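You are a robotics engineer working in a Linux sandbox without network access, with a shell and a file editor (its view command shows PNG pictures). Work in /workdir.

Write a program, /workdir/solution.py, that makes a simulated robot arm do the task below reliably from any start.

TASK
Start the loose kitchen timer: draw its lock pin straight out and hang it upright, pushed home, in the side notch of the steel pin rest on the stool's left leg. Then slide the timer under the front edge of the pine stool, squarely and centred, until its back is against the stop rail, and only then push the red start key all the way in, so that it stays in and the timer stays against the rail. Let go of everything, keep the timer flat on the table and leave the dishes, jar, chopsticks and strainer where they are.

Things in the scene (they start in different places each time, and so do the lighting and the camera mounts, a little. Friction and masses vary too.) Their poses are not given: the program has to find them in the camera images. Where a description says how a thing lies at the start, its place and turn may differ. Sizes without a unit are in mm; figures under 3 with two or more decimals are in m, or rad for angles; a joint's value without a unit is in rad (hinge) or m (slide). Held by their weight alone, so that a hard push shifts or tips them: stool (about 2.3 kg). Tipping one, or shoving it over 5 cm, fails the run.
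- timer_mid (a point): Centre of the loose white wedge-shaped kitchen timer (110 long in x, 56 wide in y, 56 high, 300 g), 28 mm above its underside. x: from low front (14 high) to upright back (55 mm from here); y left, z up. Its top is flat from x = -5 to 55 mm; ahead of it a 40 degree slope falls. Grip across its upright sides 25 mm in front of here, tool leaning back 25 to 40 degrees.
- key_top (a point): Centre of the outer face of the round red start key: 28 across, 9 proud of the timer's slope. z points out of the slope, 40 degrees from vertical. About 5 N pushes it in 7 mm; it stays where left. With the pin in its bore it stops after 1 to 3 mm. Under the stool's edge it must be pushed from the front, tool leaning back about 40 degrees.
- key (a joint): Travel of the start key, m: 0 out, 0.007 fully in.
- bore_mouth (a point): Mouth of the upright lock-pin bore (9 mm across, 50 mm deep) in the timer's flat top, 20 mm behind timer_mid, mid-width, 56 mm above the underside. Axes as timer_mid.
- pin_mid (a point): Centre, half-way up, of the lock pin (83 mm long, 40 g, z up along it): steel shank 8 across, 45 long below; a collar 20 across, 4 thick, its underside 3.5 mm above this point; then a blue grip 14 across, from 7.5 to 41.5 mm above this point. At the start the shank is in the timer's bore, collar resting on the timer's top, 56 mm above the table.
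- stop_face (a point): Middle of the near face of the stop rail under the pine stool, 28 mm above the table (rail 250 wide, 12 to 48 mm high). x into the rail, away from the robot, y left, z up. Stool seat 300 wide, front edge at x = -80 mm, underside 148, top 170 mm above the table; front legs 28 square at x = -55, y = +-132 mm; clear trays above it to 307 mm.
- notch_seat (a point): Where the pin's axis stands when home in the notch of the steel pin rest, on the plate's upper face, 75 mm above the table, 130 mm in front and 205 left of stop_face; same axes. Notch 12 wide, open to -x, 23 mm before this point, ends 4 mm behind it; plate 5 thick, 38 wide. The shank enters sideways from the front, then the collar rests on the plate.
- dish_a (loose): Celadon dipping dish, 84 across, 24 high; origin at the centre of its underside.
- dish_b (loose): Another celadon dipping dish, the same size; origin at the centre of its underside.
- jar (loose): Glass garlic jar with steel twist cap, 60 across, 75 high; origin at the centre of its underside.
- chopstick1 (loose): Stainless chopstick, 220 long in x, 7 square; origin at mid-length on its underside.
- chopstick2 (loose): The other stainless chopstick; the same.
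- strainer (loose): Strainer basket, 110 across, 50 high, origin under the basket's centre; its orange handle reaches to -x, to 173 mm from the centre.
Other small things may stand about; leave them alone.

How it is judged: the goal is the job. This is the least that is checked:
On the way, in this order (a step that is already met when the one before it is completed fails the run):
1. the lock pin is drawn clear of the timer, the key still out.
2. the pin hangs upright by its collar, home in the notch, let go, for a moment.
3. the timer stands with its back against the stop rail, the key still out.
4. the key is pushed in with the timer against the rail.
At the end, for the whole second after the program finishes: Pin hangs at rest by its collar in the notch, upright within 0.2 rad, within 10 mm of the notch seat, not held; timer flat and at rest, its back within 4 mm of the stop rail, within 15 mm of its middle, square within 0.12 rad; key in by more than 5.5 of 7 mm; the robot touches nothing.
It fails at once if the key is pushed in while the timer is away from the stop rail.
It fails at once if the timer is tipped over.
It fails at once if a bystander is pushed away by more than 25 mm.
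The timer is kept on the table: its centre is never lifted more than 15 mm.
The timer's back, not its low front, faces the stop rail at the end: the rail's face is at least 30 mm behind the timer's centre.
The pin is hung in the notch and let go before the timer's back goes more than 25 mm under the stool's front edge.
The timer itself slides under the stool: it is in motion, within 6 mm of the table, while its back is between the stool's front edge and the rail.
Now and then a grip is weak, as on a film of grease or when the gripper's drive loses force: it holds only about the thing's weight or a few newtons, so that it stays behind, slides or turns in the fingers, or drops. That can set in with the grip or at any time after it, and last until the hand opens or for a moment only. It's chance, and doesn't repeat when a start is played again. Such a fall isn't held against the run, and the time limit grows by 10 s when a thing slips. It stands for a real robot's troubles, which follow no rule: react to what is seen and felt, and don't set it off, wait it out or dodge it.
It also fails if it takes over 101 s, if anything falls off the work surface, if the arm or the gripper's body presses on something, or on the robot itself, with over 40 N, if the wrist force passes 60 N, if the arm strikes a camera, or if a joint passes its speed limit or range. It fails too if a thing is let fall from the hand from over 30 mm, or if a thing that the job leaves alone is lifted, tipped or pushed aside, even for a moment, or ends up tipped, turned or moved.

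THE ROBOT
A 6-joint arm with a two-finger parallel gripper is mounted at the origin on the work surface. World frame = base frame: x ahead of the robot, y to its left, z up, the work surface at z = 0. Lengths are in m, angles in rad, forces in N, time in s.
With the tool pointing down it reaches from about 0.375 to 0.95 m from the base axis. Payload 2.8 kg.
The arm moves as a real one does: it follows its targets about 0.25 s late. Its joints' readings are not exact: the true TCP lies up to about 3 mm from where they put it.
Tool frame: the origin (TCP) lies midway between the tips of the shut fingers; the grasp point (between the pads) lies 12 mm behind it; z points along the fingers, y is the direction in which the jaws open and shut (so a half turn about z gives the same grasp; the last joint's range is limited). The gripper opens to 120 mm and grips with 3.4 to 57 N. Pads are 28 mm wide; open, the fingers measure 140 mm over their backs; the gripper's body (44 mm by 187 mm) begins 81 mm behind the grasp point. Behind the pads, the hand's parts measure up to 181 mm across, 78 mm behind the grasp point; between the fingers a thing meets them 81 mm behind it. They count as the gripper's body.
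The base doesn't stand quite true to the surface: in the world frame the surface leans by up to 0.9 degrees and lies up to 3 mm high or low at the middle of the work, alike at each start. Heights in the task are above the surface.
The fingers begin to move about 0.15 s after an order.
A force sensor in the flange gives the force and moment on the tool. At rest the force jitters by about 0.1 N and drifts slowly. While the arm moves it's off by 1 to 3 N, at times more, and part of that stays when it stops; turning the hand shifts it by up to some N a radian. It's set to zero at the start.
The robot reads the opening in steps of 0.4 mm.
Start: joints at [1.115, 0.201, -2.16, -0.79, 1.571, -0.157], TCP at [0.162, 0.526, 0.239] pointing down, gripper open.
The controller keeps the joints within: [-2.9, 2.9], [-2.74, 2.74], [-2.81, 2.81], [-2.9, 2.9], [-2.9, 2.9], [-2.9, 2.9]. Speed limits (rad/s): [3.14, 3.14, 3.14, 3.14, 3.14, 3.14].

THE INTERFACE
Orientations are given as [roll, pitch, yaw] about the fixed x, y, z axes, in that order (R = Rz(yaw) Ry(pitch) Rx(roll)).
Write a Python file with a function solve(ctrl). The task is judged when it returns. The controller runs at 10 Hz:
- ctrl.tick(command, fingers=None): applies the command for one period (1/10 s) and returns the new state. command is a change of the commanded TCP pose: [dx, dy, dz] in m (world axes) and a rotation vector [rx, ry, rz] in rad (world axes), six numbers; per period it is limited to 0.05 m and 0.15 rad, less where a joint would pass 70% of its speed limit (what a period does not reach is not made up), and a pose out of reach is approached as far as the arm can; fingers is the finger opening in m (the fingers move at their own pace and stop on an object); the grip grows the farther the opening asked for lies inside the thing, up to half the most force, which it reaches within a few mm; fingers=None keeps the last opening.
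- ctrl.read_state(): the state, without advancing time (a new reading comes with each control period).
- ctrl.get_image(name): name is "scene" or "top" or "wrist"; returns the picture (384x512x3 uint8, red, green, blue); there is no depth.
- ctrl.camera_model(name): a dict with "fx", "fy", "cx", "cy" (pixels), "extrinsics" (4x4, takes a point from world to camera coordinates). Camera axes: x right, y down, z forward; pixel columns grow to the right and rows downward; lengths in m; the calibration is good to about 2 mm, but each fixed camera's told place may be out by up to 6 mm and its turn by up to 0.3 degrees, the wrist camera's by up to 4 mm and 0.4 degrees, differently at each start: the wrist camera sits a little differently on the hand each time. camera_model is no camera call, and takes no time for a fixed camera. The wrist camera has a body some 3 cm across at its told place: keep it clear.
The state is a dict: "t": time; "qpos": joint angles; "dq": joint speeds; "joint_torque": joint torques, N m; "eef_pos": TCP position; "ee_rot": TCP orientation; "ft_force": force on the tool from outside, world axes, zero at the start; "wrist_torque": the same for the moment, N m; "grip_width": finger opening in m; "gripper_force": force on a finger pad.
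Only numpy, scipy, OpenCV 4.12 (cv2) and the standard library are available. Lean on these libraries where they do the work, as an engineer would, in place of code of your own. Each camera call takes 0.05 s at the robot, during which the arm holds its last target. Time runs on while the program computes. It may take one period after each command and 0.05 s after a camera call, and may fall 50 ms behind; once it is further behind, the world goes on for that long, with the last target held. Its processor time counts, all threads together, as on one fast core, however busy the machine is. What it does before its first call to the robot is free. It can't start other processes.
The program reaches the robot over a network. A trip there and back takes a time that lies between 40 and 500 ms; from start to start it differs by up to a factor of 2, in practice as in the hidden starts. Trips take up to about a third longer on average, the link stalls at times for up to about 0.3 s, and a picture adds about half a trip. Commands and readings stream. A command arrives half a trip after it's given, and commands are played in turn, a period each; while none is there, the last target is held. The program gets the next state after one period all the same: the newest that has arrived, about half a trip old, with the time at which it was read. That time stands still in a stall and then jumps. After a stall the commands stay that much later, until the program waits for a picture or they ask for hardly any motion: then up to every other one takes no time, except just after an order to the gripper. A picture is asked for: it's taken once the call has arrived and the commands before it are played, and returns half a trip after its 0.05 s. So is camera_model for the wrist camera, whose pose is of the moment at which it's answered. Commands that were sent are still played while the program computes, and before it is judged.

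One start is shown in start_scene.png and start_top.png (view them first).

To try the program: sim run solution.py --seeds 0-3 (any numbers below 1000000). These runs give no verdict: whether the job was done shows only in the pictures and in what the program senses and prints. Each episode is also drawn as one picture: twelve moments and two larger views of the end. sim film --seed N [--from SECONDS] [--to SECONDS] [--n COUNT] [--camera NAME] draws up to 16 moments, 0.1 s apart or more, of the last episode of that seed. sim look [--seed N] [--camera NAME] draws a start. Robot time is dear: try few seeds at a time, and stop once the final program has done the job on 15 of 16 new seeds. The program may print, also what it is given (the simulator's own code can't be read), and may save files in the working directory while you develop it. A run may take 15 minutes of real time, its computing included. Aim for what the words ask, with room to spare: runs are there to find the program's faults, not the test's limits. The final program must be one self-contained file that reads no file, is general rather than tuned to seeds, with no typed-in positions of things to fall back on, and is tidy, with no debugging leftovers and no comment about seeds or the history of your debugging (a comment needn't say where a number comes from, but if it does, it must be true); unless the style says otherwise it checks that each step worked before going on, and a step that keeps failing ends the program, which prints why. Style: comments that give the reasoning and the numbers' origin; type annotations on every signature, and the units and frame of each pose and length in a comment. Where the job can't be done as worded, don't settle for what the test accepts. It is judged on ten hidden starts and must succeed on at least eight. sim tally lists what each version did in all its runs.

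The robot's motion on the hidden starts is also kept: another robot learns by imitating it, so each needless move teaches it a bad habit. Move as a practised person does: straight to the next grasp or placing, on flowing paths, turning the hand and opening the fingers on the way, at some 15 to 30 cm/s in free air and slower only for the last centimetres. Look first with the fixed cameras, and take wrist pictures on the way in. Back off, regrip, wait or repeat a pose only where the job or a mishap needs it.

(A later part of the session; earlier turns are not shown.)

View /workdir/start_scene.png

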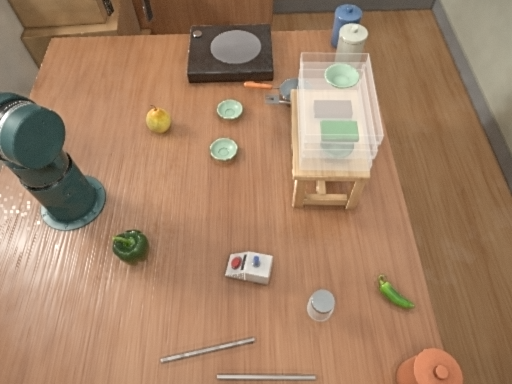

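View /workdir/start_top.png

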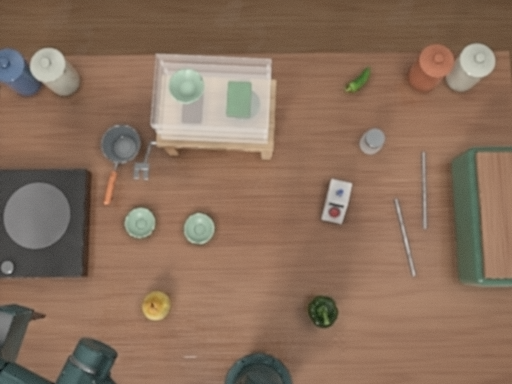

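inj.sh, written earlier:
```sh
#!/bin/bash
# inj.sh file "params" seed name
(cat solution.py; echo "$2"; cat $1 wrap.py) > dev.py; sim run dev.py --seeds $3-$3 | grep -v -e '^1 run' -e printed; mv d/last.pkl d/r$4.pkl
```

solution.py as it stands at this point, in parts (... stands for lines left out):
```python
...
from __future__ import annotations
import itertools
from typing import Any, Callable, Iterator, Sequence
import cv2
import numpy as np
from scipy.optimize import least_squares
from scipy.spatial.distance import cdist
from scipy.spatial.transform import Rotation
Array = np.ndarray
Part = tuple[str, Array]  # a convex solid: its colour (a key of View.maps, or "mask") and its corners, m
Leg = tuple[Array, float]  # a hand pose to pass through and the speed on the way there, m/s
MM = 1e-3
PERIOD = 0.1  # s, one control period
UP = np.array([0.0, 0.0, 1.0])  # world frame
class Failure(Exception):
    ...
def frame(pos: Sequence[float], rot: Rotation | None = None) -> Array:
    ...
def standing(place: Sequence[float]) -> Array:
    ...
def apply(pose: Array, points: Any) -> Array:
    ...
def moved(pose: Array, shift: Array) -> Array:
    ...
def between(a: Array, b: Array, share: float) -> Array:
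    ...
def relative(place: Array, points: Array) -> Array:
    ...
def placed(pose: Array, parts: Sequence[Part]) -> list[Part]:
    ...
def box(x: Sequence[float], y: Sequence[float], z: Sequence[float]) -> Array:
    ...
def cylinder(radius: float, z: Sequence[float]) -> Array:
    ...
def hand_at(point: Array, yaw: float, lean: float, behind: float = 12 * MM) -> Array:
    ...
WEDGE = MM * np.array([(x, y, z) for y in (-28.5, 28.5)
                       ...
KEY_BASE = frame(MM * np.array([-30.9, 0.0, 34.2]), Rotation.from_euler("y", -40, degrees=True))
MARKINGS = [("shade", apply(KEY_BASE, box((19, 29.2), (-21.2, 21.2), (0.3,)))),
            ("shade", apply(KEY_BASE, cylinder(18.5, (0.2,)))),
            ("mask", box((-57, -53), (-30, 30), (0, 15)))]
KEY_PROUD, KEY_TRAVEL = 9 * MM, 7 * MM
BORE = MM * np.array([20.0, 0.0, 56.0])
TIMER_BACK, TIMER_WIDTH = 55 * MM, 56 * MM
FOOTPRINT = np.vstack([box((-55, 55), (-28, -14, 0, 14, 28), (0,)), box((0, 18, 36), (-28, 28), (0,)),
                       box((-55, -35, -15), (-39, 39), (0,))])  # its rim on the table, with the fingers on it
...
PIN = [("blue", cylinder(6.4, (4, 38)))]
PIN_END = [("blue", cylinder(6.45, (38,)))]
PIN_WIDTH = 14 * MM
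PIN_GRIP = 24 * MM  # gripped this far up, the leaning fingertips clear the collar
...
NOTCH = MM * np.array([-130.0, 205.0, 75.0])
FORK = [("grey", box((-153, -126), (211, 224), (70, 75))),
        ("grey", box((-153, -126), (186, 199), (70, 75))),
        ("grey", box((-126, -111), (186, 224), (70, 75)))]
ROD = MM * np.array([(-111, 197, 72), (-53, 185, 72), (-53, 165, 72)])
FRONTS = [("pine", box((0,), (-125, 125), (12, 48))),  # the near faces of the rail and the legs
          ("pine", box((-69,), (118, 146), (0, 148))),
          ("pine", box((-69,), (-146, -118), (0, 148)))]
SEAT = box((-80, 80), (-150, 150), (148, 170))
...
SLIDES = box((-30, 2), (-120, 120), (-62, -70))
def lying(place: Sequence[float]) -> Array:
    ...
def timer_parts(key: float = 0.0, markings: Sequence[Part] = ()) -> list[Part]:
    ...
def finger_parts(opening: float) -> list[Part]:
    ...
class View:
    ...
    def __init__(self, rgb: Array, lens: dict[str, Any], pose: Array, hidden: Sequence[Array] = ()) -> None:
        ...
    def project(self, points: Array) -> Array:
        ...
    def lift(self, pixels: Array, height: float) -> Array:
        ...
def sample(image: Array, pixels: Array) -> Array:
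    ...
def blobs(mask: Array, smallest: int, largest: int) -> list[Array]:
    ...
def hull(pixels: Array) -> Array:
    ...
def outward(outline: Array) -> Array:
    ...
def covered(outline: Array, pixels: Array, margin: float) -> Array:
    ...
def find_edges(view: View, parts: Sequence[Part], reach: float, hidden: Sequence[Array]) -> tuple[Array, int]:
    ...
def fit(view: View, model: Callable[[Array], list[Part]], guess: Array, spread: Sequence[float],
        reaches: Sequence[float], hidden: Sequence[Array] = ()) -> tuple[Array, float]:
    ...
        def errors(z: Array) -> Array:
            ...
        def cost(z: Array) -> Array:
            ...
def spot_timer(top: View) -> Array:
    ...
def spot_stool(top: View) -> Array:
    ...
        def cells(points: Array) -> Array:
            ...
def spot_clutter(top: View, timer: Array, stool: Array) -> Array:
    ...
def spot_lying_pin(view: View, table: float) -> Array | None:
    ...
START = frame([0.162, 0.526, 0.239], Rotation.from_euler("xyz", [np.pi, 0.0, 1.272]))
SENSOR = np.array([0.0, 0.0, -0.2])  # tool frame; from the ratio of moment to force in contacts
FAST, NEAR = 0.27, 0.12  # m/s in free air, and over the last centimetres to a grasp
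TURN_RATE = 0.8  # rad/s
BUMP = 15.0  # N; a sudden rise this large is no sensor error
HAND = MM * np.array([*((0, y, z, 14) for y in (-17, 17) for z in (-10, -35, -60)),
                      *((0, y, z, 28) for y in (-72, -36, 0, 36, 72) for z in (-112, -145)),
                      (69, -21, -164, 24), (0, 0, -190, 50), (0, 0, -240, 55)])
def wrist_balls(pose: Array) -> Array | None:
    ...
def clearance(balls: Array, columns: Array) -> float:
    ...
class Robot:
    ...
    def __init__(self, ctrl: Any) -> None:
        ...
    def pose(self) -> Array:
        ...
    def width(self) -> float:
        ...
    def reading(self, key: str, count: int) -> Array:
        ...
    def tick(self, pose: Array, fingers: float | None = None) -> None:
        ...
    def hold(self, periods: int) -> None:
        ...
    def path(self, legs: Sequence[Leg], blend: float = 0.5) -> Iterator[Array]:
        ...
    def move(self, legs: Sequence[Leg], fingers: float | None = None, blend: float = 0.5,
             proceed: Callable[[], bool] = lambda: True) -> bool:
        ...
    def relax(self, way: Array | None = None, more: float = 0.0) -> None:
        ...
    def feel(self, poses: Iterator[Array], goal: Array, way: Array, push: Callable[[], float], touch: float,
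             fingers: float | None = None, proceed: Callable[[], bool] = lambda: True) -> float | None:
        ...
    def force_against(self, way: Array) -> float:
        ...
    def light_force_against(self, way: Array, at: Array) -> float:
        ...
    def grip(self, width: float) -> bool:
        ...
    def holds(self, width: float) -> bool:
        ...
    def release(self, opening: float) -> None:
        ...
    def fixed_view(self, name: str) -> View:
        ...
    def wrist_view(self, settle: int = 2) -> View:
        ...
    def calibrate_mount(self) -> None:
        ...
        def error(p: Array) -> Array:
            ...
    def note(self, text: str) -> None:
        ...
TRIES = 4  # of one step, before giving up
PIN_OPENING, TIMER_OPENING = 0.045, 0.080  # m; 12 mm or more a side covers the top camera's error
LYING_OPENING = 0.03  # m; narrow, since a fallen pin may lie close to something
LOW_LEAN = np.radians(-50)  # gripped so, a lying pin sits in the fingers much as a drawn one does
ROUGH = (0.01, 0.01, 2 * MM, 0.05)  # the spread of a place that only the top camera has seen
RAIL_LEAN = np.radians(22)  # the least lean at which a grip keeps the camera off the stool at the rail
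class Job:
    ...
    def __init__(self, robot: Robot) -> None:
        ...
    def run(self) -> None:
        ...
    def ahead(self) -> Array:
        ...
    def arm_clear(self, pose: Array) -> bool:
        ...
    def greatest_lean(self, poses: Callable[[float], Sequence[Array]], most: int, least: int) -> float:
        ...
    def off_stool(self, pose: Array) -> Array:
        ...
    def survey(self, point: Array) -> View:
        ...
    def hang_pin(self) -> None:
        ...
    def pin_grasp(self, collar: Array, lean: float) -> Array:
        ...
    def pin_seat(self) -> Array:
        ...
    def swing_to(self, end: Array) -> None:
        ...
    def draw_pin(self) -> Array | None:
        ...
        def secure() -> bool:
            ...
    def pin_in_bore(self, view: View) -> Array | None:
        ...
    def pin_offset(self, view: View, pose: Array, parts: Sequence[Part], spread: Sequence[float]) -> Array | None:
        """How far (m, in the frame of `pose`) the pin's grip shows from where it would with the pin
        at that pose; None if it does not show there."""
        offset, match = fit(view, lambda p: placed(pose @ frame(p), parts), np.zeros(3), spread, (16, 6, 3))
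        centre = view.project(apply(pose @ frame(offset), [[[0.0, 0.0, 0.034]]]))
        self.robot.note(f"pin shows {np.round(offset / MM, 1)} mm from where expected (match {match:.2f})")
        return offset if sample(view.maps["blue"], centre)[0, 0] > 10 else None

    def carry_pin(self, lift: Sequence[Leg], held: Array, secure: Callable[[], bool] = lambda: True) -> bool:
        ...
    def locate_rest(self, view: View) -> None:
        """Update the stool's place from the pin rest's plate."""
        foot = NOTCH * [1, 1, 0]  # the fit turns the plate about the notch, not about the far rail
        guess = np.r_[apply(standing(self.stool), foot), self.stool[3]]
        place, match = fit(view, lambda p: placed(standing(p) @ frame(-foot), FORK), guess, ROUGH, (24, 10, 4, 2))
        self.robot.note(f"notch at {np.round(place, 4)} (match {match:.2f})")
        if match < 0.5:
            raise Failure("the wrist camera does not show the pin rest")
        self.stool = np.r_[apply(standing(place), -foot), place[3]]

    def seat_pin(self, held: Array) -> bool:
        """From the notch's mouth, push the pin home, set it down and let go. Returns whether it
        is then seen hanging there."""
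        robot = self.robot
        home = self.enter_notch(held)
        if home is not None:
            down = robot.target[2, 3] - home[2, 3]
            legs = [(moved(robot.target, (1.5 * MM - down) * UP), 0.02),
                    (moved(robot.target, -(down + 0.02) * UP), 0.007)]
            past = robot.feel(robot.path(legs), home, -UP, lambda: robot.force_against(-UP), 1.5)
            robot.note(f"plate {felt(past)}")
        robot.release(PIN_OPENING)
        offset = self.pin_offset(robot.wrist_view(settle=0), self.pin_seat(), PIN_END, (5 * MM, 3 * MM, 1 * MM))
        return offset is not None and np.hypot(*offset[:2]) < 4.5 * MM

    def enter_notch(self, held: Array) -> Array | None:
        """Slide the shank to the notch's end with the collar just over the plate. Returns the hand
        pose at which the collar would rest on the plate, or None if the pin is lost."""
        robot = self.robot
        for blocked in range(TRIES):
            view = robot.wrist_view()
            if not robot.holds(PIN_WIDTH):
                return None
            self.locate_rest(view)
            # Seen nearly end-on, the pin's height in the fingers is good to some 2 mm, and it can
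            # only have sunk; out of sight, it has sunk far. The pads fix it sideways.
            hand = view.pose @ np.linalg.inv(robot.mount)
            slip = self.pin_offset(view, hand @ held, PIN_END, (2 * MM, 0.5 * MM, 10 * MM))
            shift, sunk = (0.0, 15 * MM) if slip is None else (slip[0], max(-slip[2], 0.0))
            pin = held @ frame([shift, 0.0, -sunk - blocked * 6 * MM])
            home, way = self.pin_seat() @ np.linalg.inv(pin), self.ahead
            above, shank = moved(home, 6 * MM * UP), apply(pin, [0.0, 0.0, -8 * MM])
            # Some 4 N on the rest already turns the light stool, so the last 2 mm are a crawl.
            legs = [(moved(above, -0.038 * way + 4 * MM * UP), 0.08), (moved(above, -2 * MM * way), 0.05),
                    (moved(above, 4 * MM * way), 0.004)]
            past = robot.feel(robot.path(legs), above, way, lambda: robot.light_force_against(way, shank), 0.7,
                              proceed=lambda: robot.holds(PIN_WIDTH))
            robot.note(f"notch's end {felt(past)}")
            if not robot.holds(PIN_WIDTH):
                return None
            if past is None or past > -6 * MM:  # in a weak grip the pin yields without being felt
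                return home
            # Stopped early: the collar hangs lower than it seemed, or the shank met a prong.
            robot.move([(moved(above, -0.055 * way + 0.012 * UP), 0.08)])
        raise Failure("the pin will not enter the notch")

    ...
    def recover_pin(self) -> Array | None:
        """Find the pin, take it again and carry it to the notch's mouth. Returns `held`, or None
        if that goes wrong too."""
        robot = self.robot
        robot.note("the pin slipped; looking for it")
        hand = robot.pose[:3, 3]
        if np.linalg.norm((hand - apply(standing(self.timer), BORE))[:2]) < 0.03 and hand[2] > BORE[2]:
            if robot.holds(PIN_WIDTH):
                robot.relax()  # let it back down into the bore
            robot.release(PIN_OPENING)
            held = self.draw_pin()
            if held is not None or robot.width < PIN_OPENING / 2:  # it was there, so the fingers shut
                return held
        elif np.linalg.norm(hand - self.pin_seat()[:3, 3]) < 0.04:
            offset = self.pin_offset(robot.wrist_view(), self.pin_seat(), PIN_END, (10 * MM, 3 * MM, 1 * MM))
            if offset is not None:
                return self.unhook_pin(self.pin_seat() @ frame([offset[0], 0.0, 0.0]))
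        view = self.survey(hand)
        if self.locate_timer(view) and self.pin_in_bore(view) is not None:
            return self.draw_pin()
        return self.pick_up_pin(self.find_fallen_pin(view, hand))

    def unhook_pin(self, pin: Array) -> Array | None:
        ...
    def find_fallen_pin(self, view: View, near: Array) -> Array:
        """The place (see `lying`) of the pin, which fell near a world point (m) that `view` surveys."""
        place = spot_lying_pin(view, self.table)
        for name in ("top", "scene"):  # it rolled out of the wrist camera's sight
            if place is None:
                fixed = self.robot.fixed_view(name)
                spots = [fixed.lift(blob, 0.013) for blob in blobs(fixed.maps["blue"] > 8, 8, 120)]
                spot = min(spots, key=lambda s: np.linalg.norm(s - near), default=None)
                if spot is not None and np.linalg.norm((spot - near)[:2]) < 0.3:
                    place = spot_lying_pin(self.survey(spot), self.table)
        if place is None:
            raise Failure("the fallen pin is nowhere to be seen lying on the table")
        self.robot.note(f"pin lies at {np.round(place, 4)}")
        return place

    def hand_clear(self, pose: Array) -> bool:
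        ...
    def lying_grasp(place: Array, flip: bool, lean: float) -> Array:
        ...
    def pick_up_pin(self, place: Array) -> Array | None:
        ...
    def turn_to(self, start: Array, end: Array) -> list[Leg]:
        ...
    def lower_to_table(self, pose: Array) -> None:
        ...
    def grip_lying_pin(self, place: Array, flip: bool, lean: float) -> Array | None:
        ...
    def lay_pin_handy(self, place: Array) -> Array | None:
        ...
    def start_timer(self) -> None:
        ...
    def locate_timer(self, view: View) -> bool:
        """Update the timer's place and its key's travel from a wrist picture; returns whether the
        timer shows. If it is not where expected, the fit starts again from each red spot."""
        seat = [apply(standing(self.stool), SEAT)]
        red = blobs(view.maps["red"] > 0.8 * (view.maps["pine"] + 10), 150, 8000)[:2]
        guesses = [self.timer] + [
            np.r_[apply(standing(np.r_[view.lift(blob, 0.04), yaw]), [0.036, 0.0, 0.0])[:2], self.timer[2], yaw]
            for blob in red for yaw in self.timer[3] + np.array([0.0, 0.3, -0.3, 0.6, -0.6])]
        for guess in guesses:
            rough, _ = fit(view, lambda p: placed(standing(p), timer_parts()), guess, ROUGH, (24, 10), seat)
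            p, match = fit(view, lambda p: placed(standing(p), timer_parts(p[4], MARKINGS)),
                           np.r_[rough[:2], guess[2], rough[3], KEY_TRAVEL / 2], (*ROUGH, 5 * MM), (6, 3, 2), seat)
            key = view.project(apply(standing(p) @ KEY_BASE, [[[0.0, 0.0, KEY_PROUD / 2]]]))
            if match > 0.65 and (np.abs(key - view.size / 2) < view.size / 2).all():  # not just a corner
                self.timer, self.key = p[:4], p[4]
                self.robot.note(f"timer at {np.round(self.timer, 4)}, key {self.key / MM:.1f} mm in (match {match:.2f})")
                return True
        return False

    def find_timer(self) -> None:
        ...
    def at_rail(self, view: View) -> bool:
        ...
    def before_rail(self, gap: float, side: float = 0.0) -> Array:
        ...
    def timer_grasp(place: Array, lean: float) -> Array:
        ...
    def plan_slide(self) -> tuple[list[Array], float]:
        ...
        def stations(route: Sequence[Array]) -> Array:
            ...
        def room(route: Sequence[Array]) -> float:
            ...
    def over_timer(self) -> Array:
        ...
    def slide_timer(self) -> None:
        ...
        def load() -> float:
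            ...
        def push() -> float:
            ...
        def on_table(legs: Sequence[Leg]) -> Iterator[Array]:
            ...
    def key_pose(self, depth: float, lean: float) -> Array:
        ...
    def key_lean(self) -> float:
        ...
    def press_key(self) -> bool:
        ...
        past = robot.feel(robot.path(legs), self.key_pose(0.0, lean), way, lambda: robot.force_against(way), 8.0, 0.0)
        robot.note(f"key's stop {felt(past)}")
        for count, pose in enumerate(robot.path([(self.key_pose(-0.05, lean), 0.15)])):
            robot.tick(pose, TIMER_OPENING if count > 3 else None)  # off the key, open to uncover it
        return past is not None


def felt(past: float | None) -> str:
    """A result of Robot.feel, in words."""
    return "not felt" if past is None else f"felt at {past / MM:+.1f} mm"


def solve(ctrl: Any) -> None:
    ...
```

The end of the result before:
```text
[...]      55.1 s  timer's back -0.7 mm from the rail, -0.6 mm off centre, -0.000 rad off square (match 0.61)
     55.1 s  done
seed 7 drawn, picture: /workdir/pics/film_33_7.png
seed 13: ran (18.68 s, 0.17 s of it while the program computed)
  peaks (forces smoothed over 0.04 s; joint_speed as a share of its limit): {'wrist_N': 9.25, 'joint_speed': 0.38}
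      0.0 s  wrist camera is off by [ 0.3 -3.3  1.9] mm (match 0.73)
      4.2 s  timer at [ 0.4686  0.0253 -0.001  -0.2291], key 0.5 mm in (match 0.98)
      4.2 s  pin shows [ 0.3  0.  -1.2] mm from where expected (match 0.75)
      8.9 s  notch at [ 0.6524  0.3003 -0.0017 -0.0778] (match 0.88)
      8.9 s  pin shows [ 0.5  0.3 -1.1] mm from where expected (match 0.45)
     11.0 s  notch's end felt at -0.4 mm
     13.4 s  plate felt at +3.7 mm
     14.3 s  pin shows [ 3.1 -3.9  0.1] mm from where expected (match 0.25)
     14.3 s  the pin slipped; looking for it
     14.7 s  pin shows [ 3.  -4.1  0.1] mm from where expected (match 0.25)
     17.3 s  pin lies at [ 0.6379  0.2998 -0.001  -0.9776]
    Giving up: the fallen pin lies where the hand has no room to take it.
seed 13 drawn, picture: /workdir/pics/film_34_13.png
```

```bash
cd /workdir; python3 - <<'E'
s=open('solution.py').read()
def rep(a,b,n=1):
    global s
    assert s.count(a)==n,(a,s.count(a)); s=s.replace(a,b)
def cut(a,b,new):
    global s
    i=s.index(a);j=s.index(b,i);s=s[:i]+new+s[j:]
rep('''        offset = self.pin_offset(robot.wrist_view(settle=0), self.pin_seat(), PIN_END, (5 * MM, 3 * MM, 1 * MM))
        return offset is not None and np.hypot(*offset[:2]) < 4.5 * MM
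''','''        short = self.short_of_home(robot.wrist_view(settle=0))
        return short is not None and short < 4.5 * MM

    def short_of_home(self, view: View) -> float | None:
        """How far (m) short of home the pin hangs in the notch; None if it does not hang there."""
        seat = self.pin_seat()
        for blob in blobs(view.maps["blue"] > 20, 300, 4000):
            rough = apply(np.linalg.inv(seat), view.lift(blob, seat[2, 3] + 38 * MM)) * [1, 1, 0]
            if -0.028 < rough[0] < 0.008 and abs(rough[1]) < 0.008:
                offset = self.pin_offset(view, seat @ frame(rough), PIN_END, (3 * MM, 3 * MM, 1 * MM))
                if offset is not None:
                    self.robot.note(f"pin hangs {-(rough + offset)[0] / MM:.1f} mm short of home")
                    return float(-(rough + offset)[0])
        return None
''')
cut('            offset = self.pin_offset(robot.wrist_view(), self.pin_seat()','        view = self.survey(hand)','''            short = self.short_of_home(robot.wrist_view())
            if short is not None:
                return self.unhook_pin(moved(self.pin_seat(), -short * self.ahead))
''')
rep('if self.locate_timer(view) and self.pin_in_bore(view) is not None:','if self.pin_in_bore(view) is not None:')
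rep('''        offset, match = fit(view, lambda p: placed(pose @ frame(p), parts)''','''        offset, _ = fit(view, lambda p: placed(pose @ frame(p), parts)''')
rep('''        self.robot.note(f"pin shows {np.round(offset / MM, 1)} mm from where expected (match {match:.2f})")
''','')
rep('''            pin = held @ frame([shift''','''            robot.note(f"pin sits {sunk / MM:.1f} mm low and {shift / MM:.1f} mm forward in the fingers")
            pin = held @ frame([shift''')
rep('''                self.robot.note(f"timer at {np.round(self.timer, 4)}, key {self.key / MM:.1f} mm in (match {match:.2f})")
''','''                self.robot.note(f"timer at {worded(self.timer)}, key {self.key / MM:.1f} mm in (match {match:.2f})")
''')
rep('{np.round(place, 4)}','{worded(place)}',2)
rep('''def felt(past''','''def worded(place: Array) -> str:
    """A place, for the log."""
    return "({:.0f}, {:.0f}, {:.1f}) mm, {:.3f} rad".format(*place[:3] / MM, place[3])


def felt(past''')
open('solution.py','w').write(s)
E
wc solution.py; ./inj.sh inj_short.py "" 13 a3; sim run solution.py --seeds 100-103 | grep -v printed
```

```text
 1158  8679 64511 solution.py
seed 13: ran (36.43 s, 0.14 s of it while the program computed)
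  peaks (forces smoothed over 0.04 s; joint_speed as a share of its limit): {'wrist_N': 17.37, 'joint_speed': 0.38}
      0.0 s  wrist camera is off by [ 0.2 -3.3  1.9] mm (match 0.68)
      4.2 s  timer at (469, 25, -1.0) mm, -0.228 rad, key 0.5 mm in (match 0.97)
      8.8 s  notch at (652, 300, -2.1) mm, -0.079 rad (match 0.85)
      8.8 s  pin sits 1.6 mm low and 0.6 mm forward in the fingers
     10.9 s  notch's end felt at -0.4 mm
     13.3 s  plate felt at +3.8 mm
     14.2 s  pin hangs 12.5 mm short of home
     14.2 s  the pin slipped; looking for it
     14.6 s  pin hangs 12.6 mm short of home
     17.6 s  notch at (654, 300, -2.8) mm, -0.077 rad (match 0.86)
     17.6 s  pin sits 0.4 mm low and 1.0 mm forward in the fingers
     19.6 s  notch's end felt at -1.9 mm
     21.0 s  plate felt at +1.0 mm
     21.9 s  pin hangs 1.3 mm short of home
     24.6 s  timer at (468, 24, -2.2) mm, -0.229 rad, key 0.2 mm in (match 0.97)
     29.8 s  slid at a lean of 26 degrees; rail felt at -1.1 mm
     31.7 s  timer at (715, 91, -3.5) mm, -0.076 rad, key -0.1 mm in (match 0.98)
     31.7 s  timer's back -0.3 mm from the rail, -1.2 mm off centre, 0.001 rad off square (match 0.79)
     33.7 s  key's stop felt at +6.0 mm
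     35.0 s  timer at (717, 90, -3.8) mm, -0.077 rad, key 6.8 mm in (match 0.99)
     35.0 s  timer's back -0.2 mm from the rail, -0.8 mm off centre, -0.001 rad off square (match 0.79)
     35.0 s  done
seed 13 drawn, picture: /workdir/pics/film_35_13.png
seed 100: ran (29.67 s, 0.1 s of it while the program computed)
  peaks (forces smoothed over 0.04 s; joint_speed as a share of its limit): {'wrist_N': 15.45, 'joint_speed': 0.36}
      0.0 s  wrist camera is off by [ 2.5 -0.9  0.6] mm (match 0.70)
      5.0 s  timer at (557, -133, -2.6) mm, 0.448 rad, key 0.1 mm in (match 0.90)
      9.9 s  notch at (653, 238, -4.1) mm, -0.147 rad (match 1.00)
      9.9 s  pin sits 0.0 mm low and 0.0 mm forward in the fingers
     12.0 s  notch's end felt at -1.3 mm
     13.4 s  plate felt at +1.4 mm
     14.2 s  pin hangs 1.2 mm short of home
     17.2 s  timer at (556, -133, -2.3) mm, 0.446 rad, key -0.0 mm in (match 0.97)
     23.0 s  slid at a lean of 28 degrees; rail felt at +0.2 mm
     25.0 s  timer at (699, 26, -3.9) mm, -0.144 rad, key -0.0 mm in (match 0.99)
     25.0 s  timer's back -0.5 mm from the rail, -0.1 mm off centre, 0.002 rad off square (match 0.77)
     26.9 s  key's stop felt at +5.1 mm
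     28.3 s  timer at (701, 25, -3.8) mm, -0.143 rad, key 7.1 mm in (match 0.99)
     28.3 s  timer's back -0.7 mm from the rail, -0.0 mm off centre, 0.001 rad off square (match 0.81)
     28.3 s  done
seed 101: ran (27.22 s, 0.22 s of it while the program computed)
  peaks (forces smoothed over 0.04 s; joint_speed as a share of its limit): {'wrist_N': 17.5, 'joint_speed': 0.22}
      0.0 s  wrist camera is off by [ 1.8 -1.5  1.4] mm (match 0.67)
      4.5 s  timer at (553, -47, -1.8) mm, -0.145 rad, key 0.4 mm in (match 0.99)
      9.2 s  notch at (591, 179, -1.0) mm, 0.023 rad (match 0.86)
      9.2 s  pin sits 6.3 mm low and 0.7 mm forward in the fingers
     11.6 s  notch's end felt at +0.7 mm
     13.6 s  plate felt at +5.9 mm
     14.2 s  pin hangs 0.6 mm short of home
     16.4 s  timer at (553, -47, -2.2) mm, -0.143 rad, key 0.2 mm in (match 0.99)
     20.9 s  slid at a lean of 30 degrees; rail felt at +0.6 mm
     22.7 s  timer at (672, -27, -3.3) mm, 0.022 rad, key -0.0 mm in (match 0.97)
     22.7 s  timer's back -0.1 mm from the rail, 3.0 mm off centre, -0.003 rad off square (match 0.59)
     24.5 s  key's stop felt at +4.9 mm
     25.8 s  timer at (673, -26, -3.0) mm, 0.025 rad, key 6.6 mm in (match 0.98)
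     25.8 s  timer's back -0.4 mm from the rail, 2.9 mm off centre, 0.001 rad off square (match 0.57)
     25.8 s  done
seed 102: ran (28.31 s, 0.16 s of it while the program computed)
  peaks (forces smoothed over 0.04 s; joint_speed as a share of its limit): {'wrist_N': 16.16, 'joint_speed': 0.28}
      0.0 s  wrist camera is off by [-1.9 -0.2 -2.5] mm (match 0.58)
      4.8 s  timer at (553, -104, -2.5) mm, -0.034 rad, key 0.4 mm in (match 0.98)
      9.5 s  notch at (614, 235, -3.3) mm, -0.063 rad (match 0.86)
      9.5 s  pin sits 2.1 mm low and 1.0 mm forward in the fingers
     11.6 s  notch's end felt at -0.4 mm
     13.3 s  plate felt at +3.4 mm
     14.1 s  pin hangs 0.6 mm short of home
     16.8 s  timer at (554, -104, -2.5) mm, -0.036 rad, key 0.4 mm in (match 0.98)
     22.0 s  slid at a lean of 22 degrees; rail felt at -0.2 mm
     23.8 s  timer at (677, 25, -4.9) mm, -0.063 rad, key -0.0 mm in (match 0.99)
     23.8 s  timer's back -0.6 mm from the rail, 0.2 mm off centre, 0.003 rad off square (match 0.75)
     25.6 s  key's stop felt at +3.7 mm
     26.9 s  timer at (679, 26, -4.4) mm, -0.063 rad, key 6.7 mm in (match 1.00)
     26.9 s  timer's back -0.5 mm from the rail, -0.8 mm off centre, -0.000 rad off square (match 0.72)
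     26.9 s  done
seed 103: ran (28.67 s, 0.06 s of it while the program computed)
  peaks (forces smoothed over 0.04 s; joint_speed as a share of its limit): {'wrist_N': 13.94, 'joint_speed': 0.25}
      0.0 s  wrist camera is off by [ 1.8 -2.8 -0. ] mm (match 0.62)
      4.7 s  timer at (520, -157, -2.4) mm, 0.183 rad, key -0.0 mm in (match 0.96)
      9.7 s  notch at (561, 204, -1.1) mm, 0.103 rad (match 0.84)
      9.7 s  pin sits 0.0 mm low and 0.7 mm forward in the fingers
     12.0 s  notch's end felt at +0.2 mm
     13.6 s  plate felt at +3.5 mm
     14.1 s  pin hangs 0.5 mm short of home
     16.9 s  timer at (521, -158, -1.6) mm, 0.181 rad, key -0.1 mm in (match 0.99)
     22.2 s  slid at a lean of 24 degrees; rail felt at +0.7 mm
     24.1 s  timer at (659, 8, -3.1) mm, 0.100 rad, key 0.0 mm in (match 0.99)
     24.1 s  timer's back -1.1 mm from the rail, 0.1 mm off centre, 0.000 rad off square (match 0.72)
     26.0 s  key's stop felt at +5.5 mm
     27.3 s  timer at (661, 8, -3.5) mm, 0.102 rad, key 6.8 mm in (match 0.98)
     27.3 s  timer's back -0.9 mm from the rail, 0.8 mm off centre, 0.003 rad off square (match 0.52)
     27.3 s  done
seed 100 drawn, picture: /workdir/pics/film_39_100.png
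seed 101 drawn, picture: /workdir/pics/film_39_101.png
seed 102 drawn, picture: /workdir/pics/film_39_102.png
seed 103 drawn, picture: /workdir/pics/film_39_103.png
4 run
```

```bash
cd /workdir && wc solution.py && sed -n 1,420p solution.py
```

```bash
cd /workdir && sed -n 420,800p solution.py
```

```bash
cd /workdir && sed -n 800,1200p solution.py; sim tally; ls pics | tail -20
```

```text
 1158  8679 64511 solution.py
"""Start the kitchen timer: hang up its lock pin, slide it to the stool's rail, press its key.

The top camera finds the timer and the stool to about a centimetre. A wrist picture on each
approach refines that to about a millimetre, by fitting the things' outlines. Every contact
(notch, plate, rail, key) is finished by feel, and every step is checked in the next picture.

Units are m, rad, N and s unless stated. A *pose* is a 4x4 matrix from a thing's own frame to the
world (base) frame; a hand pose is that of the tool frame. A *place* is the world (x, y, z, yaw) of
a thing that stands on the table. The things' own frames:
  timer  origin on the table under timer_mid, x from its low front to its back, z up
  stool  origin on the table under stop_face, x into the rail, z up
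  pin    origin at the centre of the collar's underside, z along the pin towards its blue grip
"""
from __future__ import annotations

import itertools
from typing import Any, Callable, Iterator, Sequence

import cv2
import numpy as np
from scipy.optimize import least_squares
from scipy.spatial.distance import cdist
from scipy.spatial.transform import Rotation

Array = np.ndarray
Part = tuple[str, Array]  # a convex solid: its colour (a key of View.maps, or "mask") and its corners, m
Leg = tuple[Array, float]  # a hand pose to pass through and the speed on the way there, m/s

MM = 1e-3
PERIOD = 0.1  # s, one control period
UP = np.array([0.0, 0.0, 1.0])  # world frame


class Failure(Exception):
    """A step cannot be completed; the message says why."""


# ---------------------------------------------------------------------------------- geometry


def frame(pos: Sequence[float], rot: Rotation | None = None) -> Array:
    """The pose with origin `pos` (m) and orientation `rot`."""
    pose = np.eye(4)
    pose[:3, 3] = pos
    if rot is not None:
        pose[:3, :3] = rot.as_matrix()
    return pose


def standing(place: Sequence[float]) -> Array:
    """The pose of a thing that stands upright at `place`."""
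    return frame(place[:3], Rotation.from_rotvec([0.0, 0.0, place[3]]))


def apply(pose: Array, points: Any) -> Array:
    """Points (m) given in the frame of `pose`, in its parent frame."""
    return np.asarray(points) @ pose[:3, :3].T + pose[:3, 3]


def moved(pose: Array, shift: Array) -> Array:
    """`pose` shifted by a world vector, m."""
    return frame(shift) @ pose


def between(a: Array, b: Array, share: float) -> Array:
    """The pose `share` of the way from `a` to `b`."""
    first = Rotation.from_matrix(a[:3, :3])
    turn = (Rotation.from_matrix(b[:3, :3]) * first.inv()).as_rotvec()
    return frame(a[:3, 3] + share * (b[:3, 3] - a[:3, 3]), Rotation.from_rotvec(share * turn) * first)


def relative(place: Array, points: Array) -> Array:
    """World points (m) in the frame of the thing standing at `place`."""
    return apply(np.linalg.inv(standing(place)), points)


def placed(pose: Array, parts: Sequence[Part]) -> list[Part]:
    """Solids given in the frame of `pose`, in its parent frame."""
    return [(colour, apply(pose, corners)) for colour, corners in parts]


def box(x: Sequence[float], y: Sequence[float], z: Sequence[float]) -> Array:
    """Corners (m) of a box whose bounds are given in mm."""
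    return MM * np.array(list(itertools.product(x, y, z)), float)


def cylinder(radius: float, z: Sequence[float]) -> Array:
    """Rim points (m) of a cylinder about z whose radius and ends are given in mm."""
    a = np.linspace(0.0, 2 * np.pi, 20, endpoint=False)
    return MM * np.vstack([np.c_[radius * np.cos(a), radius * np.sin(a), np.full(20, h)] for h in z])


def hand_at(point: Array, yaw: float, lean: float, behind: float = 12 * MM) -> Array:
    """The hand pose that puts the spot `behind` the TCP (by default the grasp point) on a world
    point, with the camera's side towards `yaw` and the hand leaning back from there by `lean`."""
    rot = Rotation.from_euler("xyz", [np.pi, -lean, yaw])
    return frame(point + rot.apply([0.0, 0.0, behind]), rot)


# Shapes are the task's figures, except where a comment says that they were measured in wrist
# pictures. Those describe the outline as the camera shows it, which is what the fits need.

# Timer frame. Measured: the white shows 0.5 mm beyond the sides and the back, the key's centre is
# 31.5 mm up the slope, and the display and the key's bezel. KEY_BASE lies in the slope, with z along
# the key's outward axis. The low front shows white or brown as the light falls, so it is masked.
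WEDGE = MM * np.array([(x, y, z) for y in (-28.5, 28.5)
                       for x, z in ((-55, 0), (-55, 14), (-5, 56), (55.5, 56), (55.5, 0))])
KEY_BASE = frame(MM * np.array([-30.9, 0.0, 34.2]), Rotation.from_euler("y", -40, degrees=True))
MARKINGS = [("shade", apply(KEY_BASE, box((19, 29.2), (-21.2, 21.2), (0.3,)))),
            ("shade", apply(KEY_BASE, cylinder(18.5, (0.2,)))),
            ("mask", box((-57, -53), (-30, 30), (0, 15)))]
KEY_PROUD, KEY_TRAVEL = 9 * MM, 7 * MM
BORE = MM * np.array([20.0, 0.0, 56.0])
TIMER_BACK, TIMER_WIDTH = 55 * MM, 56 * MM
FOOTPRINT = np.vstack([box((-55, 55), (-28, -14, 0, 14, 28), (0,)), box((0, 18, 36), (-28, 28), (0,)),
                       box((-55, -35, -15), (-39, 39), (0,))])  # its rim on the table, with the fingers on it

# Pin frame. Measured: the blue shows about half a millimetre thinner than the grip's 7 mm radius.
# Close under the camera it is seen so nearly end-on that only its end is blue.
PIN = [("blue", cylinder(6.4, (4, 38)))]
PIN_END = [("blue", cylinder(6.45, (38,)))]
PIN_WIDTH = 14 * MM
PIN_GRIP = 24 * MM  # gripped this far up, the leaning fingertips clear the collar

# Stool frame. Measured: the plate's far end, the rod that carries it, and the seat's depth.
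NOTCH = MM * np.array([-130.0, 205.0, 75.0])
FORK = [("grey", box((-153, -126), (211, 224), (70, 75))),
        ("grey", box((-153, -126), (186, 199), (70, 75))),
        ("grey", box((-126, -111), (186, 224), (70, 75)))]
ROD = MM * np.array([(-111, 197, 72), (-53, 185, 72), (-53, 165, 72)])
FRONTS = [("pine", box((0,), (-125, 125), (12, 48))),  # the near faces of the rail and the legs
          ("pine", box((-69,), (118, 146), (0, 148))),
          ("pine", box((-69,), (-146, -118), (0, 148)))]
SEAT = box((-80, 80), (-150, 150), (148, 170))

# Tool frame: covers the rows at the bottom of a wrist picture in which the finger slides show.
SLIDES = box((-30, 2), (-120, 120), (-62, -70))


def lying(place: Sequence[float]) -> Array:
    """The pose of the pin lying on the table, its collar over `place` and its grip towards that
    yaw. It rests on the collar's rim (radius 10 mm) and the shank's tip (4 mm, 45 mm away)."""
    tilt = Rotation.from_euler("y", np.pi / 2 - np.arctan2(10 - 4, 45))
    return standing(place) @ frame(10 * MM * UP, tilt)


def timer_parts(key: float = 0.0, markings: Sequence[Part] = ()) -> list[Part]:
    """The timer (timer frame) with its key `key` m in. Measured: the red shows 8.4 mm proud."""
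    return [("grey", WEDGE), *markings, ("red", apply(KEY_BASE, cylinder(13.6, (0, max(8.4 - key / MM, 0.1)))))]


def finger_parts(opening: float) -> list[Part]:
    """Both fingers and their pads (tool frame, measured) at an opening in m."""
    half = opening / 2 / MM
    return [("dark", part) for s in (1, -1) for part in (
        box((-13.6, 13.6), (s * (half + 2.1), s * (half + 10.6)), (0.4, -80)),
        box((-11.4, 11.4), (s * half, s * (half + 2.1)), (-3.7, -47)))]


# ------------------------------------------------------------------------------------ vision


class View:
    """A picture, its camera's pose, and world-frame solids (m) that hide what lies behind them."""

    def __init__(self, rgb: Array, lens: dict[str, Any], pose: Array, hidden: Sequence[Array] = ()) -> None:
        self.size = np.array(rgb.shape[1::-1])  # px
        self.focal = np.array([lens["fx"], lens["fy"]])  # px
        self.centre = np.array([lens["cx"], lens["cy"]])  # px
        self.pose = pose
        self.extrinsics = np.linalg.inv(pose)
        self.hidden = list(hidden)
        r, g, b = cv2.split(cv2.GaussianBlur(np.float32(rgb), (0, 0), 0.7))
        # Most of any picture is wood, whose blue-to-red ratio is the same in light and in shade.
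        wood = float(np.median((b / (r + 1))[::4, ::4]))
        self.greyness = np.clip((b / (r + 1) - wood) / (1 - wood), -1, 1)  # 0 wood, 1 white or steel
        shares = np.dstack([r, g, b]) / (r + g + b + 1)[..., None]
        self.oddness = np.linalg.norm(shares - np.median(shares[::4, ::4], axis=(0, 1)), axis=2)  # 0 wood
        # Each map is higher on a part of that colour than around it. The opening removes the
        # glints on the finger pads.
        self.maps = {"grey": b - wood * r, "red": r - g, "blue": b - r, "pine": g, "shade": -g,
                     "dark": -cv2.morphologyEx(r, cv2.MORPH_OPEN, np.ones((5, 5)))}

    def project(self, points: Array) -> Array:
        """Pixels of world points, m."""
        q = apply(self.extrinsics, points)
        return self.focal * q[..., :2] / np.maximum(q[..., 2:], 0.02) + self.centre

    def lift(self, pixels: Array, height: float) -> Array:
        """The world points (m) seen at `pixels` whose z is `height`."""
        rays = np.insert((pixels - self.centre) / self.focal, 2, 1.0, axis=-1) @ self.pose[:3, :3].T
        return self.pose[:3, 3] + rays * (height - self.pose[2, 3]) / rays[..., 2:]


def sample(image: Array, pixels: Array) -> Array:
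    """The image's values at a rows x columns x 2 array of pixels."""
    return cv2.remap(image, np.float32(pixels), None, cv2.INTER_LINEAR)


def blobs(mask: Array, smallest: int, largest: int) -> list[Array]:
    """Centres (px) of the mask's patches with an area (px) in the given range, largest first."""
    _, _, stats, centres = cv2.connectedComponentsWithStats(np.uint8(mask))
    areas = stats[:, cv2.CC_STAT_AREA]
    return [centres[i] for i in np.argsort(-areas) if i > 0 and smallest <= areas[i] <= largest]


def hull(pixels: Array) -> Array:
    """Indices of the pixels' convex outline."""
    return cv2.convexHull(np.float32(pixels), returnPoints=False)[:, 0]


def outward(outline: Array) -> Array:
    """Unit outward normal of each side of a convex outline."""
    side = np.roll(outline, -1, 0) - outline
    return np.c_[side[:, 1], -side[:, 0]] / (np.linalg.norm(side, axis=1)[:, None] + 1e-9)


def covered(outline: Array, pixels: Array, margin: float) -> Array:
    """Which pixels lie inside a convex outline grown by `margin` px."""
    normals = outward(outline)
    return (pixels @ normals.T - (outline * normals).sum(1) < margin).all(1)


def find_edges(view: View, parts: Sequence[Part], reach: float, hidden: Sequence[Array]) -> tuple[Array, int]:
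    """Look for the picture's edges within `reach` px across the visible outlines of world parts.

    Later parts hide earlier ones. Returns one row per edge found (two corner indices, the share
    of the way between them, the outline's normal, the edge's pixel) and the number sought.
    """
    corners = [view.project(solid) for _, solid in parts]
    orders = [hull(c) for c in corners]
    outlines = [c[order] for c, order in zip(corners, orders)]
    covers = [c[hull(c)] for c in map(view.project, [*view.hidden, *hidden])]
    firsts = np.cumsum([0] + [len(c) for c in corners])
    offsets = np.arange(-reach - 1, reach + 1.01, 0.5)
    rows, sought = [np.zeros((0, 7))], 0
    for k, ((colour, solid), order, outline) in enumerate(zip(parts, orders, outlines)):
        if colour == "mask":
            continue
        side = np.roll(outline, -1, 0) - outline
        run = np.r_[0, np.cumsum(np.linalg.norm(side, axis=1))]
        along = np.arange(1.0, run[-1], np.clip(run[-1] / 40, 1.5, 5.0))
        i = np.searchsorted(run, along, "right") - 1
        share = (along - run[i]) / np.diff(run)[i]
        pixel, normal = outline[i] + share[:, None] * side[i], outward(outline)[i]

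        seen = ((pixel > reach + 2) & (pixel < view.size - reach - 3)).all(1)
        for cover in covers:
            seen &= ~covered(cover, pixel, 3.0)
        for j, other in enumerate(outlines):
            if j > k or (j < k and parts[j][0] == colour == "grey"):  # the plate's pieces join up
                seen &= ~covered(other, pixel, 1.5)
        if not seen.any():
            continue
        i, share, pixel, normal = i[seen], share[seen], pixel[seen], normal[seen]
        sought += len(pixel)

        # The edge is the steepest fall on the way out, nearer ones preferred; a parabola through
        # the peak places it between samples. A fall of 3 grey levels is above the noise.
        profile = sample(view.maps[colour], pixel[:, None] + offsets[:, None] * normal[:, None])
        fall, offset = profile[:, :-2] - profile[:, 2:], offsets[1:-1]
        best = 1 + np.argmax((fall * np.exp(-0.5 * (offset / reach) ** 2))[:, 1:-1], axis=1)
        before, peak, after = (fall[np.arange(len(pixel)), best + j] for j in (-1, 0, 1))
        vertex = 0.5 * (before - after) / np.minimum(before - 2 * peak + after, -1e-6)
        edge = pixel + (offset[best] + 0.5 * np.clip(vertex, -1, 1))[:, None] * normal

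        a, b = order[i], order[(i + 1) % len(order)]
        depth = apply(view.extrinsics, solid)[:, 2]
        share = share * depth[a] / (share * depth[a] + (1 - share) * depth[b])  # undo perspective
        rows.append(np.c_[firsts[k] + a, firsts[k] + b, share, normal, edge][peak > 3.0])
    return np.vstack(rows), sought


def fit(view: View, model: Callable[[Array], list[Part]], guess: Array, spread: Sequence[float],
        reaches: Sequence[float], hidden: Sequence[Array] = ()) -> tuple[Array, float]:
    """Adjust the parameters of `model`, which gives world parts, until its outlines fit the picture.

    `spread` is how far each parameter is expected to lie from `guess`; `reaches` are the search
    widths (px) of successive rounds. Returns the parameters and the share of outline matched.
    """
    z = np.zeros(len(guess))
    for reach in reaches:
        edges, sought = find_edges(view, model(guess + z * spread), reach, hidden)
        a, b, share = edges[:, 0].astype(int), edges[:, 1].astype(int), edges[:, 2:3]
        scale = max(0.5, reach / 5)  # px; edges much farther off than this belong to something else

        def errors(z: Array) -> Array:
            """Distance of each edge from the model's outline, px."""
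            corners = np.vstack([solid for _, solid in model(guess + z * spread)])
            pixels = view.project(corners[a] * (1 - share) + corners[b] * share)
            return ((pixels - edges[:, 5:]) * edges[:, 3:5]).sum(1)

        def cost(z: Array) -> Array:
            """Cauchy loss on the edges, but plain squares on the distance from the guess."""
            error = errors(z)
            return np.r_[np.sign(error) * scale * np.sqrt(np.log1p((error / scale) ** 2)), z]

        z = least_squares(cost, z, max_nfev=8, ftol=1e-3).x
    return guess + z * spread, float((np.abs(errors(z)) < 1.2).sum() / max(sought, 20))


def spot_timer(top: View) -> Array:
    """The timer's place: a blue spot (the pin) with a red one (the key) 57 mm from it, on a white
    body of the right outline."""
    redness = cv2.GaussianBlur(top.maps["red"] / (top.maps["pine"] + 10), (0, 0), 2.0)
    yaws = np.linspace(-np.pi, np.pi, 120, endpoint=False)
    ways = np.c_[np.cos(yaws), np.sin(yaws), np.zeros(len(yaws))]
    found = []
    for blob in blobs(top.maps["blue"] > 5, 4, 150):
        pin = top.lift(blob, 0.08)  # the grip's middle is 80 mm up, the key's face 40 mm
        ring = sample(redness, top.project(pin - 0.057 * ways - 0.04 * UP)[None])[0]
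        k = int(np.argmax(ring))
        if ring[k] > 1.2 * np.percentile(ring, 80):
            guess = np.r_[pin[:2] - BORE[0] * ways[k, :2], 0.0, yaws[k]]
            found.append(fit(top, lambda p: placed(standing(p), timer_parts()), guess,
                             (5 * MM, 5 * MM, 0.1 * MM, 0.1), (4, 2)))
    place, match = max(found, key=lambda f: f[1], default=(None, 0.0))
    if match < 0.6:
        raise Failure("the top camera shows no timer with its pin in")
    return place


def spot_stool(top: View) -> Array:
    """The stool's place, good to some 8 mm at the notch and 3 degrees: the pin rest's shape, in a
    plan of the table, at a spot from which the pale trays lie where they should."""
    cell, corner = 2 * MM, np.array([0.35, -0.45])  # the plan covers the arm's reach ahead; world x, y
    grid = np.stack(np.meshgrid(np.arange(300), np.arange(550)), -1) * cell + corner
    plate, seat = (sample(top.greyness, top.project(np.dstack([grid, np.full(grid.shape[:2], height)])))
                   for height in (NOTCH[2], SEAT[:, 2].max()))
    trays = cv2.blur(np.float32(seat > 0.3), (45, 100))  # pale share of a 90 x 200 mm patch
    origin = np.array([22, 28])  # the notch's cell in the stencil
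    found = []
    for yaw in np.radians(np.arange(-24, 25, 3)):
        turn = Rotation.from_rotvec([0.0, 0.0, yaw])

        def cells(points: Array) -> Array:
            """Stool-frame points (m) in the stencil, in sixteenths of a cell."""
            return np.int32(16 * (turn.apply(points - NOTCH)[:, :2] / cell + origin))

        stencil = np.zeros((53, 72), np.uint8)
        for _, solid in FORK:
            cv2.fillConvexPoly(stencil, cv2.convexHull(cells(solid)), 255, cv2.LINE_AA, 4)
        cv2.polylines(stencil, [cells(ROD)], False, 200, 2, cv2.LINE_AA, 4)
        # A band-pass kernel scores only the shape's near surroundings: the strainer may be close.
        sharp, soft = (cv2.GaussianBlur(np.float32(stencil), (0, 0), sigma) for sigma in (1.3, 3.5))
        scores = cv2.matchTemplate(plate, sharp - soft, cv2.TM_CCORR) / ((sharp - soft) * sharp / 255).sum()
        to_trays = cells(np.array([[0.03, 0.0, 0.0]]))[0] / 16
        scores *= cv2.warpAffine(trays, np.c_[np.eye(2), -to_trays], scores.shape[::-1]) > 0.9
        _, score, _, at = cv2.minMaxLoc(scores)
        found.append((score, np.r_[corner + (at + origin) * cell - turn.apply(NOTCH)[:2], 0.0, yaw]))
    score, place = max(found, key=lambda f: f[0])
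    if score < 0.3:
        raise Failure("the top camera shows no stool with a pin rest")
    return place


def spot_clutter(top: View, timer: Array, stool: Array) -> Array:
    """What else stands on the table, as columns: rows of world x, y and the top's z, m.

    One picture gives no heights. The celadon dishes are known to be low; anything else that is not
    wood is taken to be 115 mm high, as the tallest small thing seen (a pepper's stem) measured.
    """
    odd = cv2.morphologyEx(np.uint8(top.oddness > 0.055), cv2.MORPH_OPEN, np.ones((3, 3)))
    celadon = (top.maps["red"] < -5) & (top.greyness > 0.6) & (top.maps["pine"] > 90)
    dishes = cv2.dilate(cv2.morphologyEx(np.uint8(celadon), cv2.MORPH_OPEN, np.ones((5, 5))), np.ones((11, 11)))
    pixels = 3 * np.argwhere(odd[::3, ::3])[:, ::-1]
    heights = np.where(dishes[pixels[:, 1], pixels[:, 0]], 0.028, 0.115)
    points = np.where((heights < 0.1)[:, None], top.lift(pixels, 0.02), top.lift(pixels, 0.06))
    from_timer, from_stool = relative(timer, points), relative(stool, points)
    is_timer = (np.abs(from_timer[:, :2]) < (0.068, 0.04)).all(1)
    is_rest = (np.abs(from_stool[:, :2] - (-0.1, 0.19)) < (0.065, 0.046)).all(1)
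    is_stool = (from_stool[:, 0] > -0.09) & (np.abs(from_stool[:, 1]) < 0.18)
    keep = ~(is_timer | is_rest | is_stool) & (np.abs(points[:, 1]) < 0.5) & (from_stool[:, 0] < 0)
    return np.c_[points[:, :2], heights][keep]


def spot_lying_pin(view: View, table: float) -> Array | None:
    """The place (see `lying`) of the pin on a table at z = `table` m, if a wrist picture shows it."""
    found = []
    count, labels = cv2.connectedComponents(np.uint8(view.maps["blue"] > 15))
    for label in range(1, count):
        pixels = np.argwhere(labels == label)[:, ::-1]
        if not 100 < len(pixels) < 6000:
            continue
        points = view.lift(pixels, table + 13 * MM)[:, :2]
        axis = np.linalg.eigh(np.cov(points.T))[1][:, 1]
        # The blue grip gives the axis; the shank lies at whichever end differs more from the wood.
        guesses = [np.r_[points.mean(0) - 21 * MM * way, table, np.arctan2(way[1], way[0])] for way in (axis, -axis)]
        shank = box((0,), (-2, 0, 2), range(-40, 3, 3))
        guess = max(guesses, key=lambda g: sample(view.oddness, view.project(apply(lying(g), shank))[None]).mean())
        found.append(fit(view, lambda p: placed(lying(p), PIN), guess, (4 * MM, 4 * MM, 0.3 * MM, 0.15), (8, 4, 2)))
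    place, match = max(found, key=lambda f: f[1], default=(None, 0.0))
    return place if match > 0.5 else None


# --------------------------------------------------------------------------------------- arm

# The task's start pose (world frame), which is the first commanded one. The first readings lie
# some millimetres from it, so they would be the wrong origin for the sum of the commands.
START = frame([0.162, 0.526, 0.239], Rotation.from_euler("xyz", [np.pi, 0.0, 1.272]))
SENSOR = np.array([0.0, 0.0, -0.2])  # tool frame; from the ratio of moment to force in contacts
FAST, NEAR = 0.27, 0.12  # m/s in free air, and over the last centimetres to a grasp
TURN_RATE = 0.8  # rad/s
BUMP = 15.0  # N; a sudden rise this large is no sensor error


# Balls that cover the hand and the wrist behind it: tool-frame x, y, z and radius, m. In turn the
# fingers (30 mm open), the body, the camera and the flange.
HAND = MM * np.array([*((0, y, z, 14) for y in (-17, 17) for z in (-10, -35, -60)),
                      *((0, y, z, 28) for y in (-72, -36, 0, 36, 72) for z in (-112, -145)),
                      (69, -21, -164, 24), (0, 0, -190, 50), (0, 0, -240, 55)])


def wrist_balls(pose: Array) -> Array | None:
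    """Balls (world x, y, z and radius, m) that cover the forearm's end, which is the arm's lowest
    part when the hand leans back. None if the hand pose is too near a joint limit or the base.

    The link lengths (m) were fitted to joint and TCP readings, the balls to pictures of the arm.
    """
    wrist = pose[:3, 3] - 0.2401 * pose[:3, 2]
```

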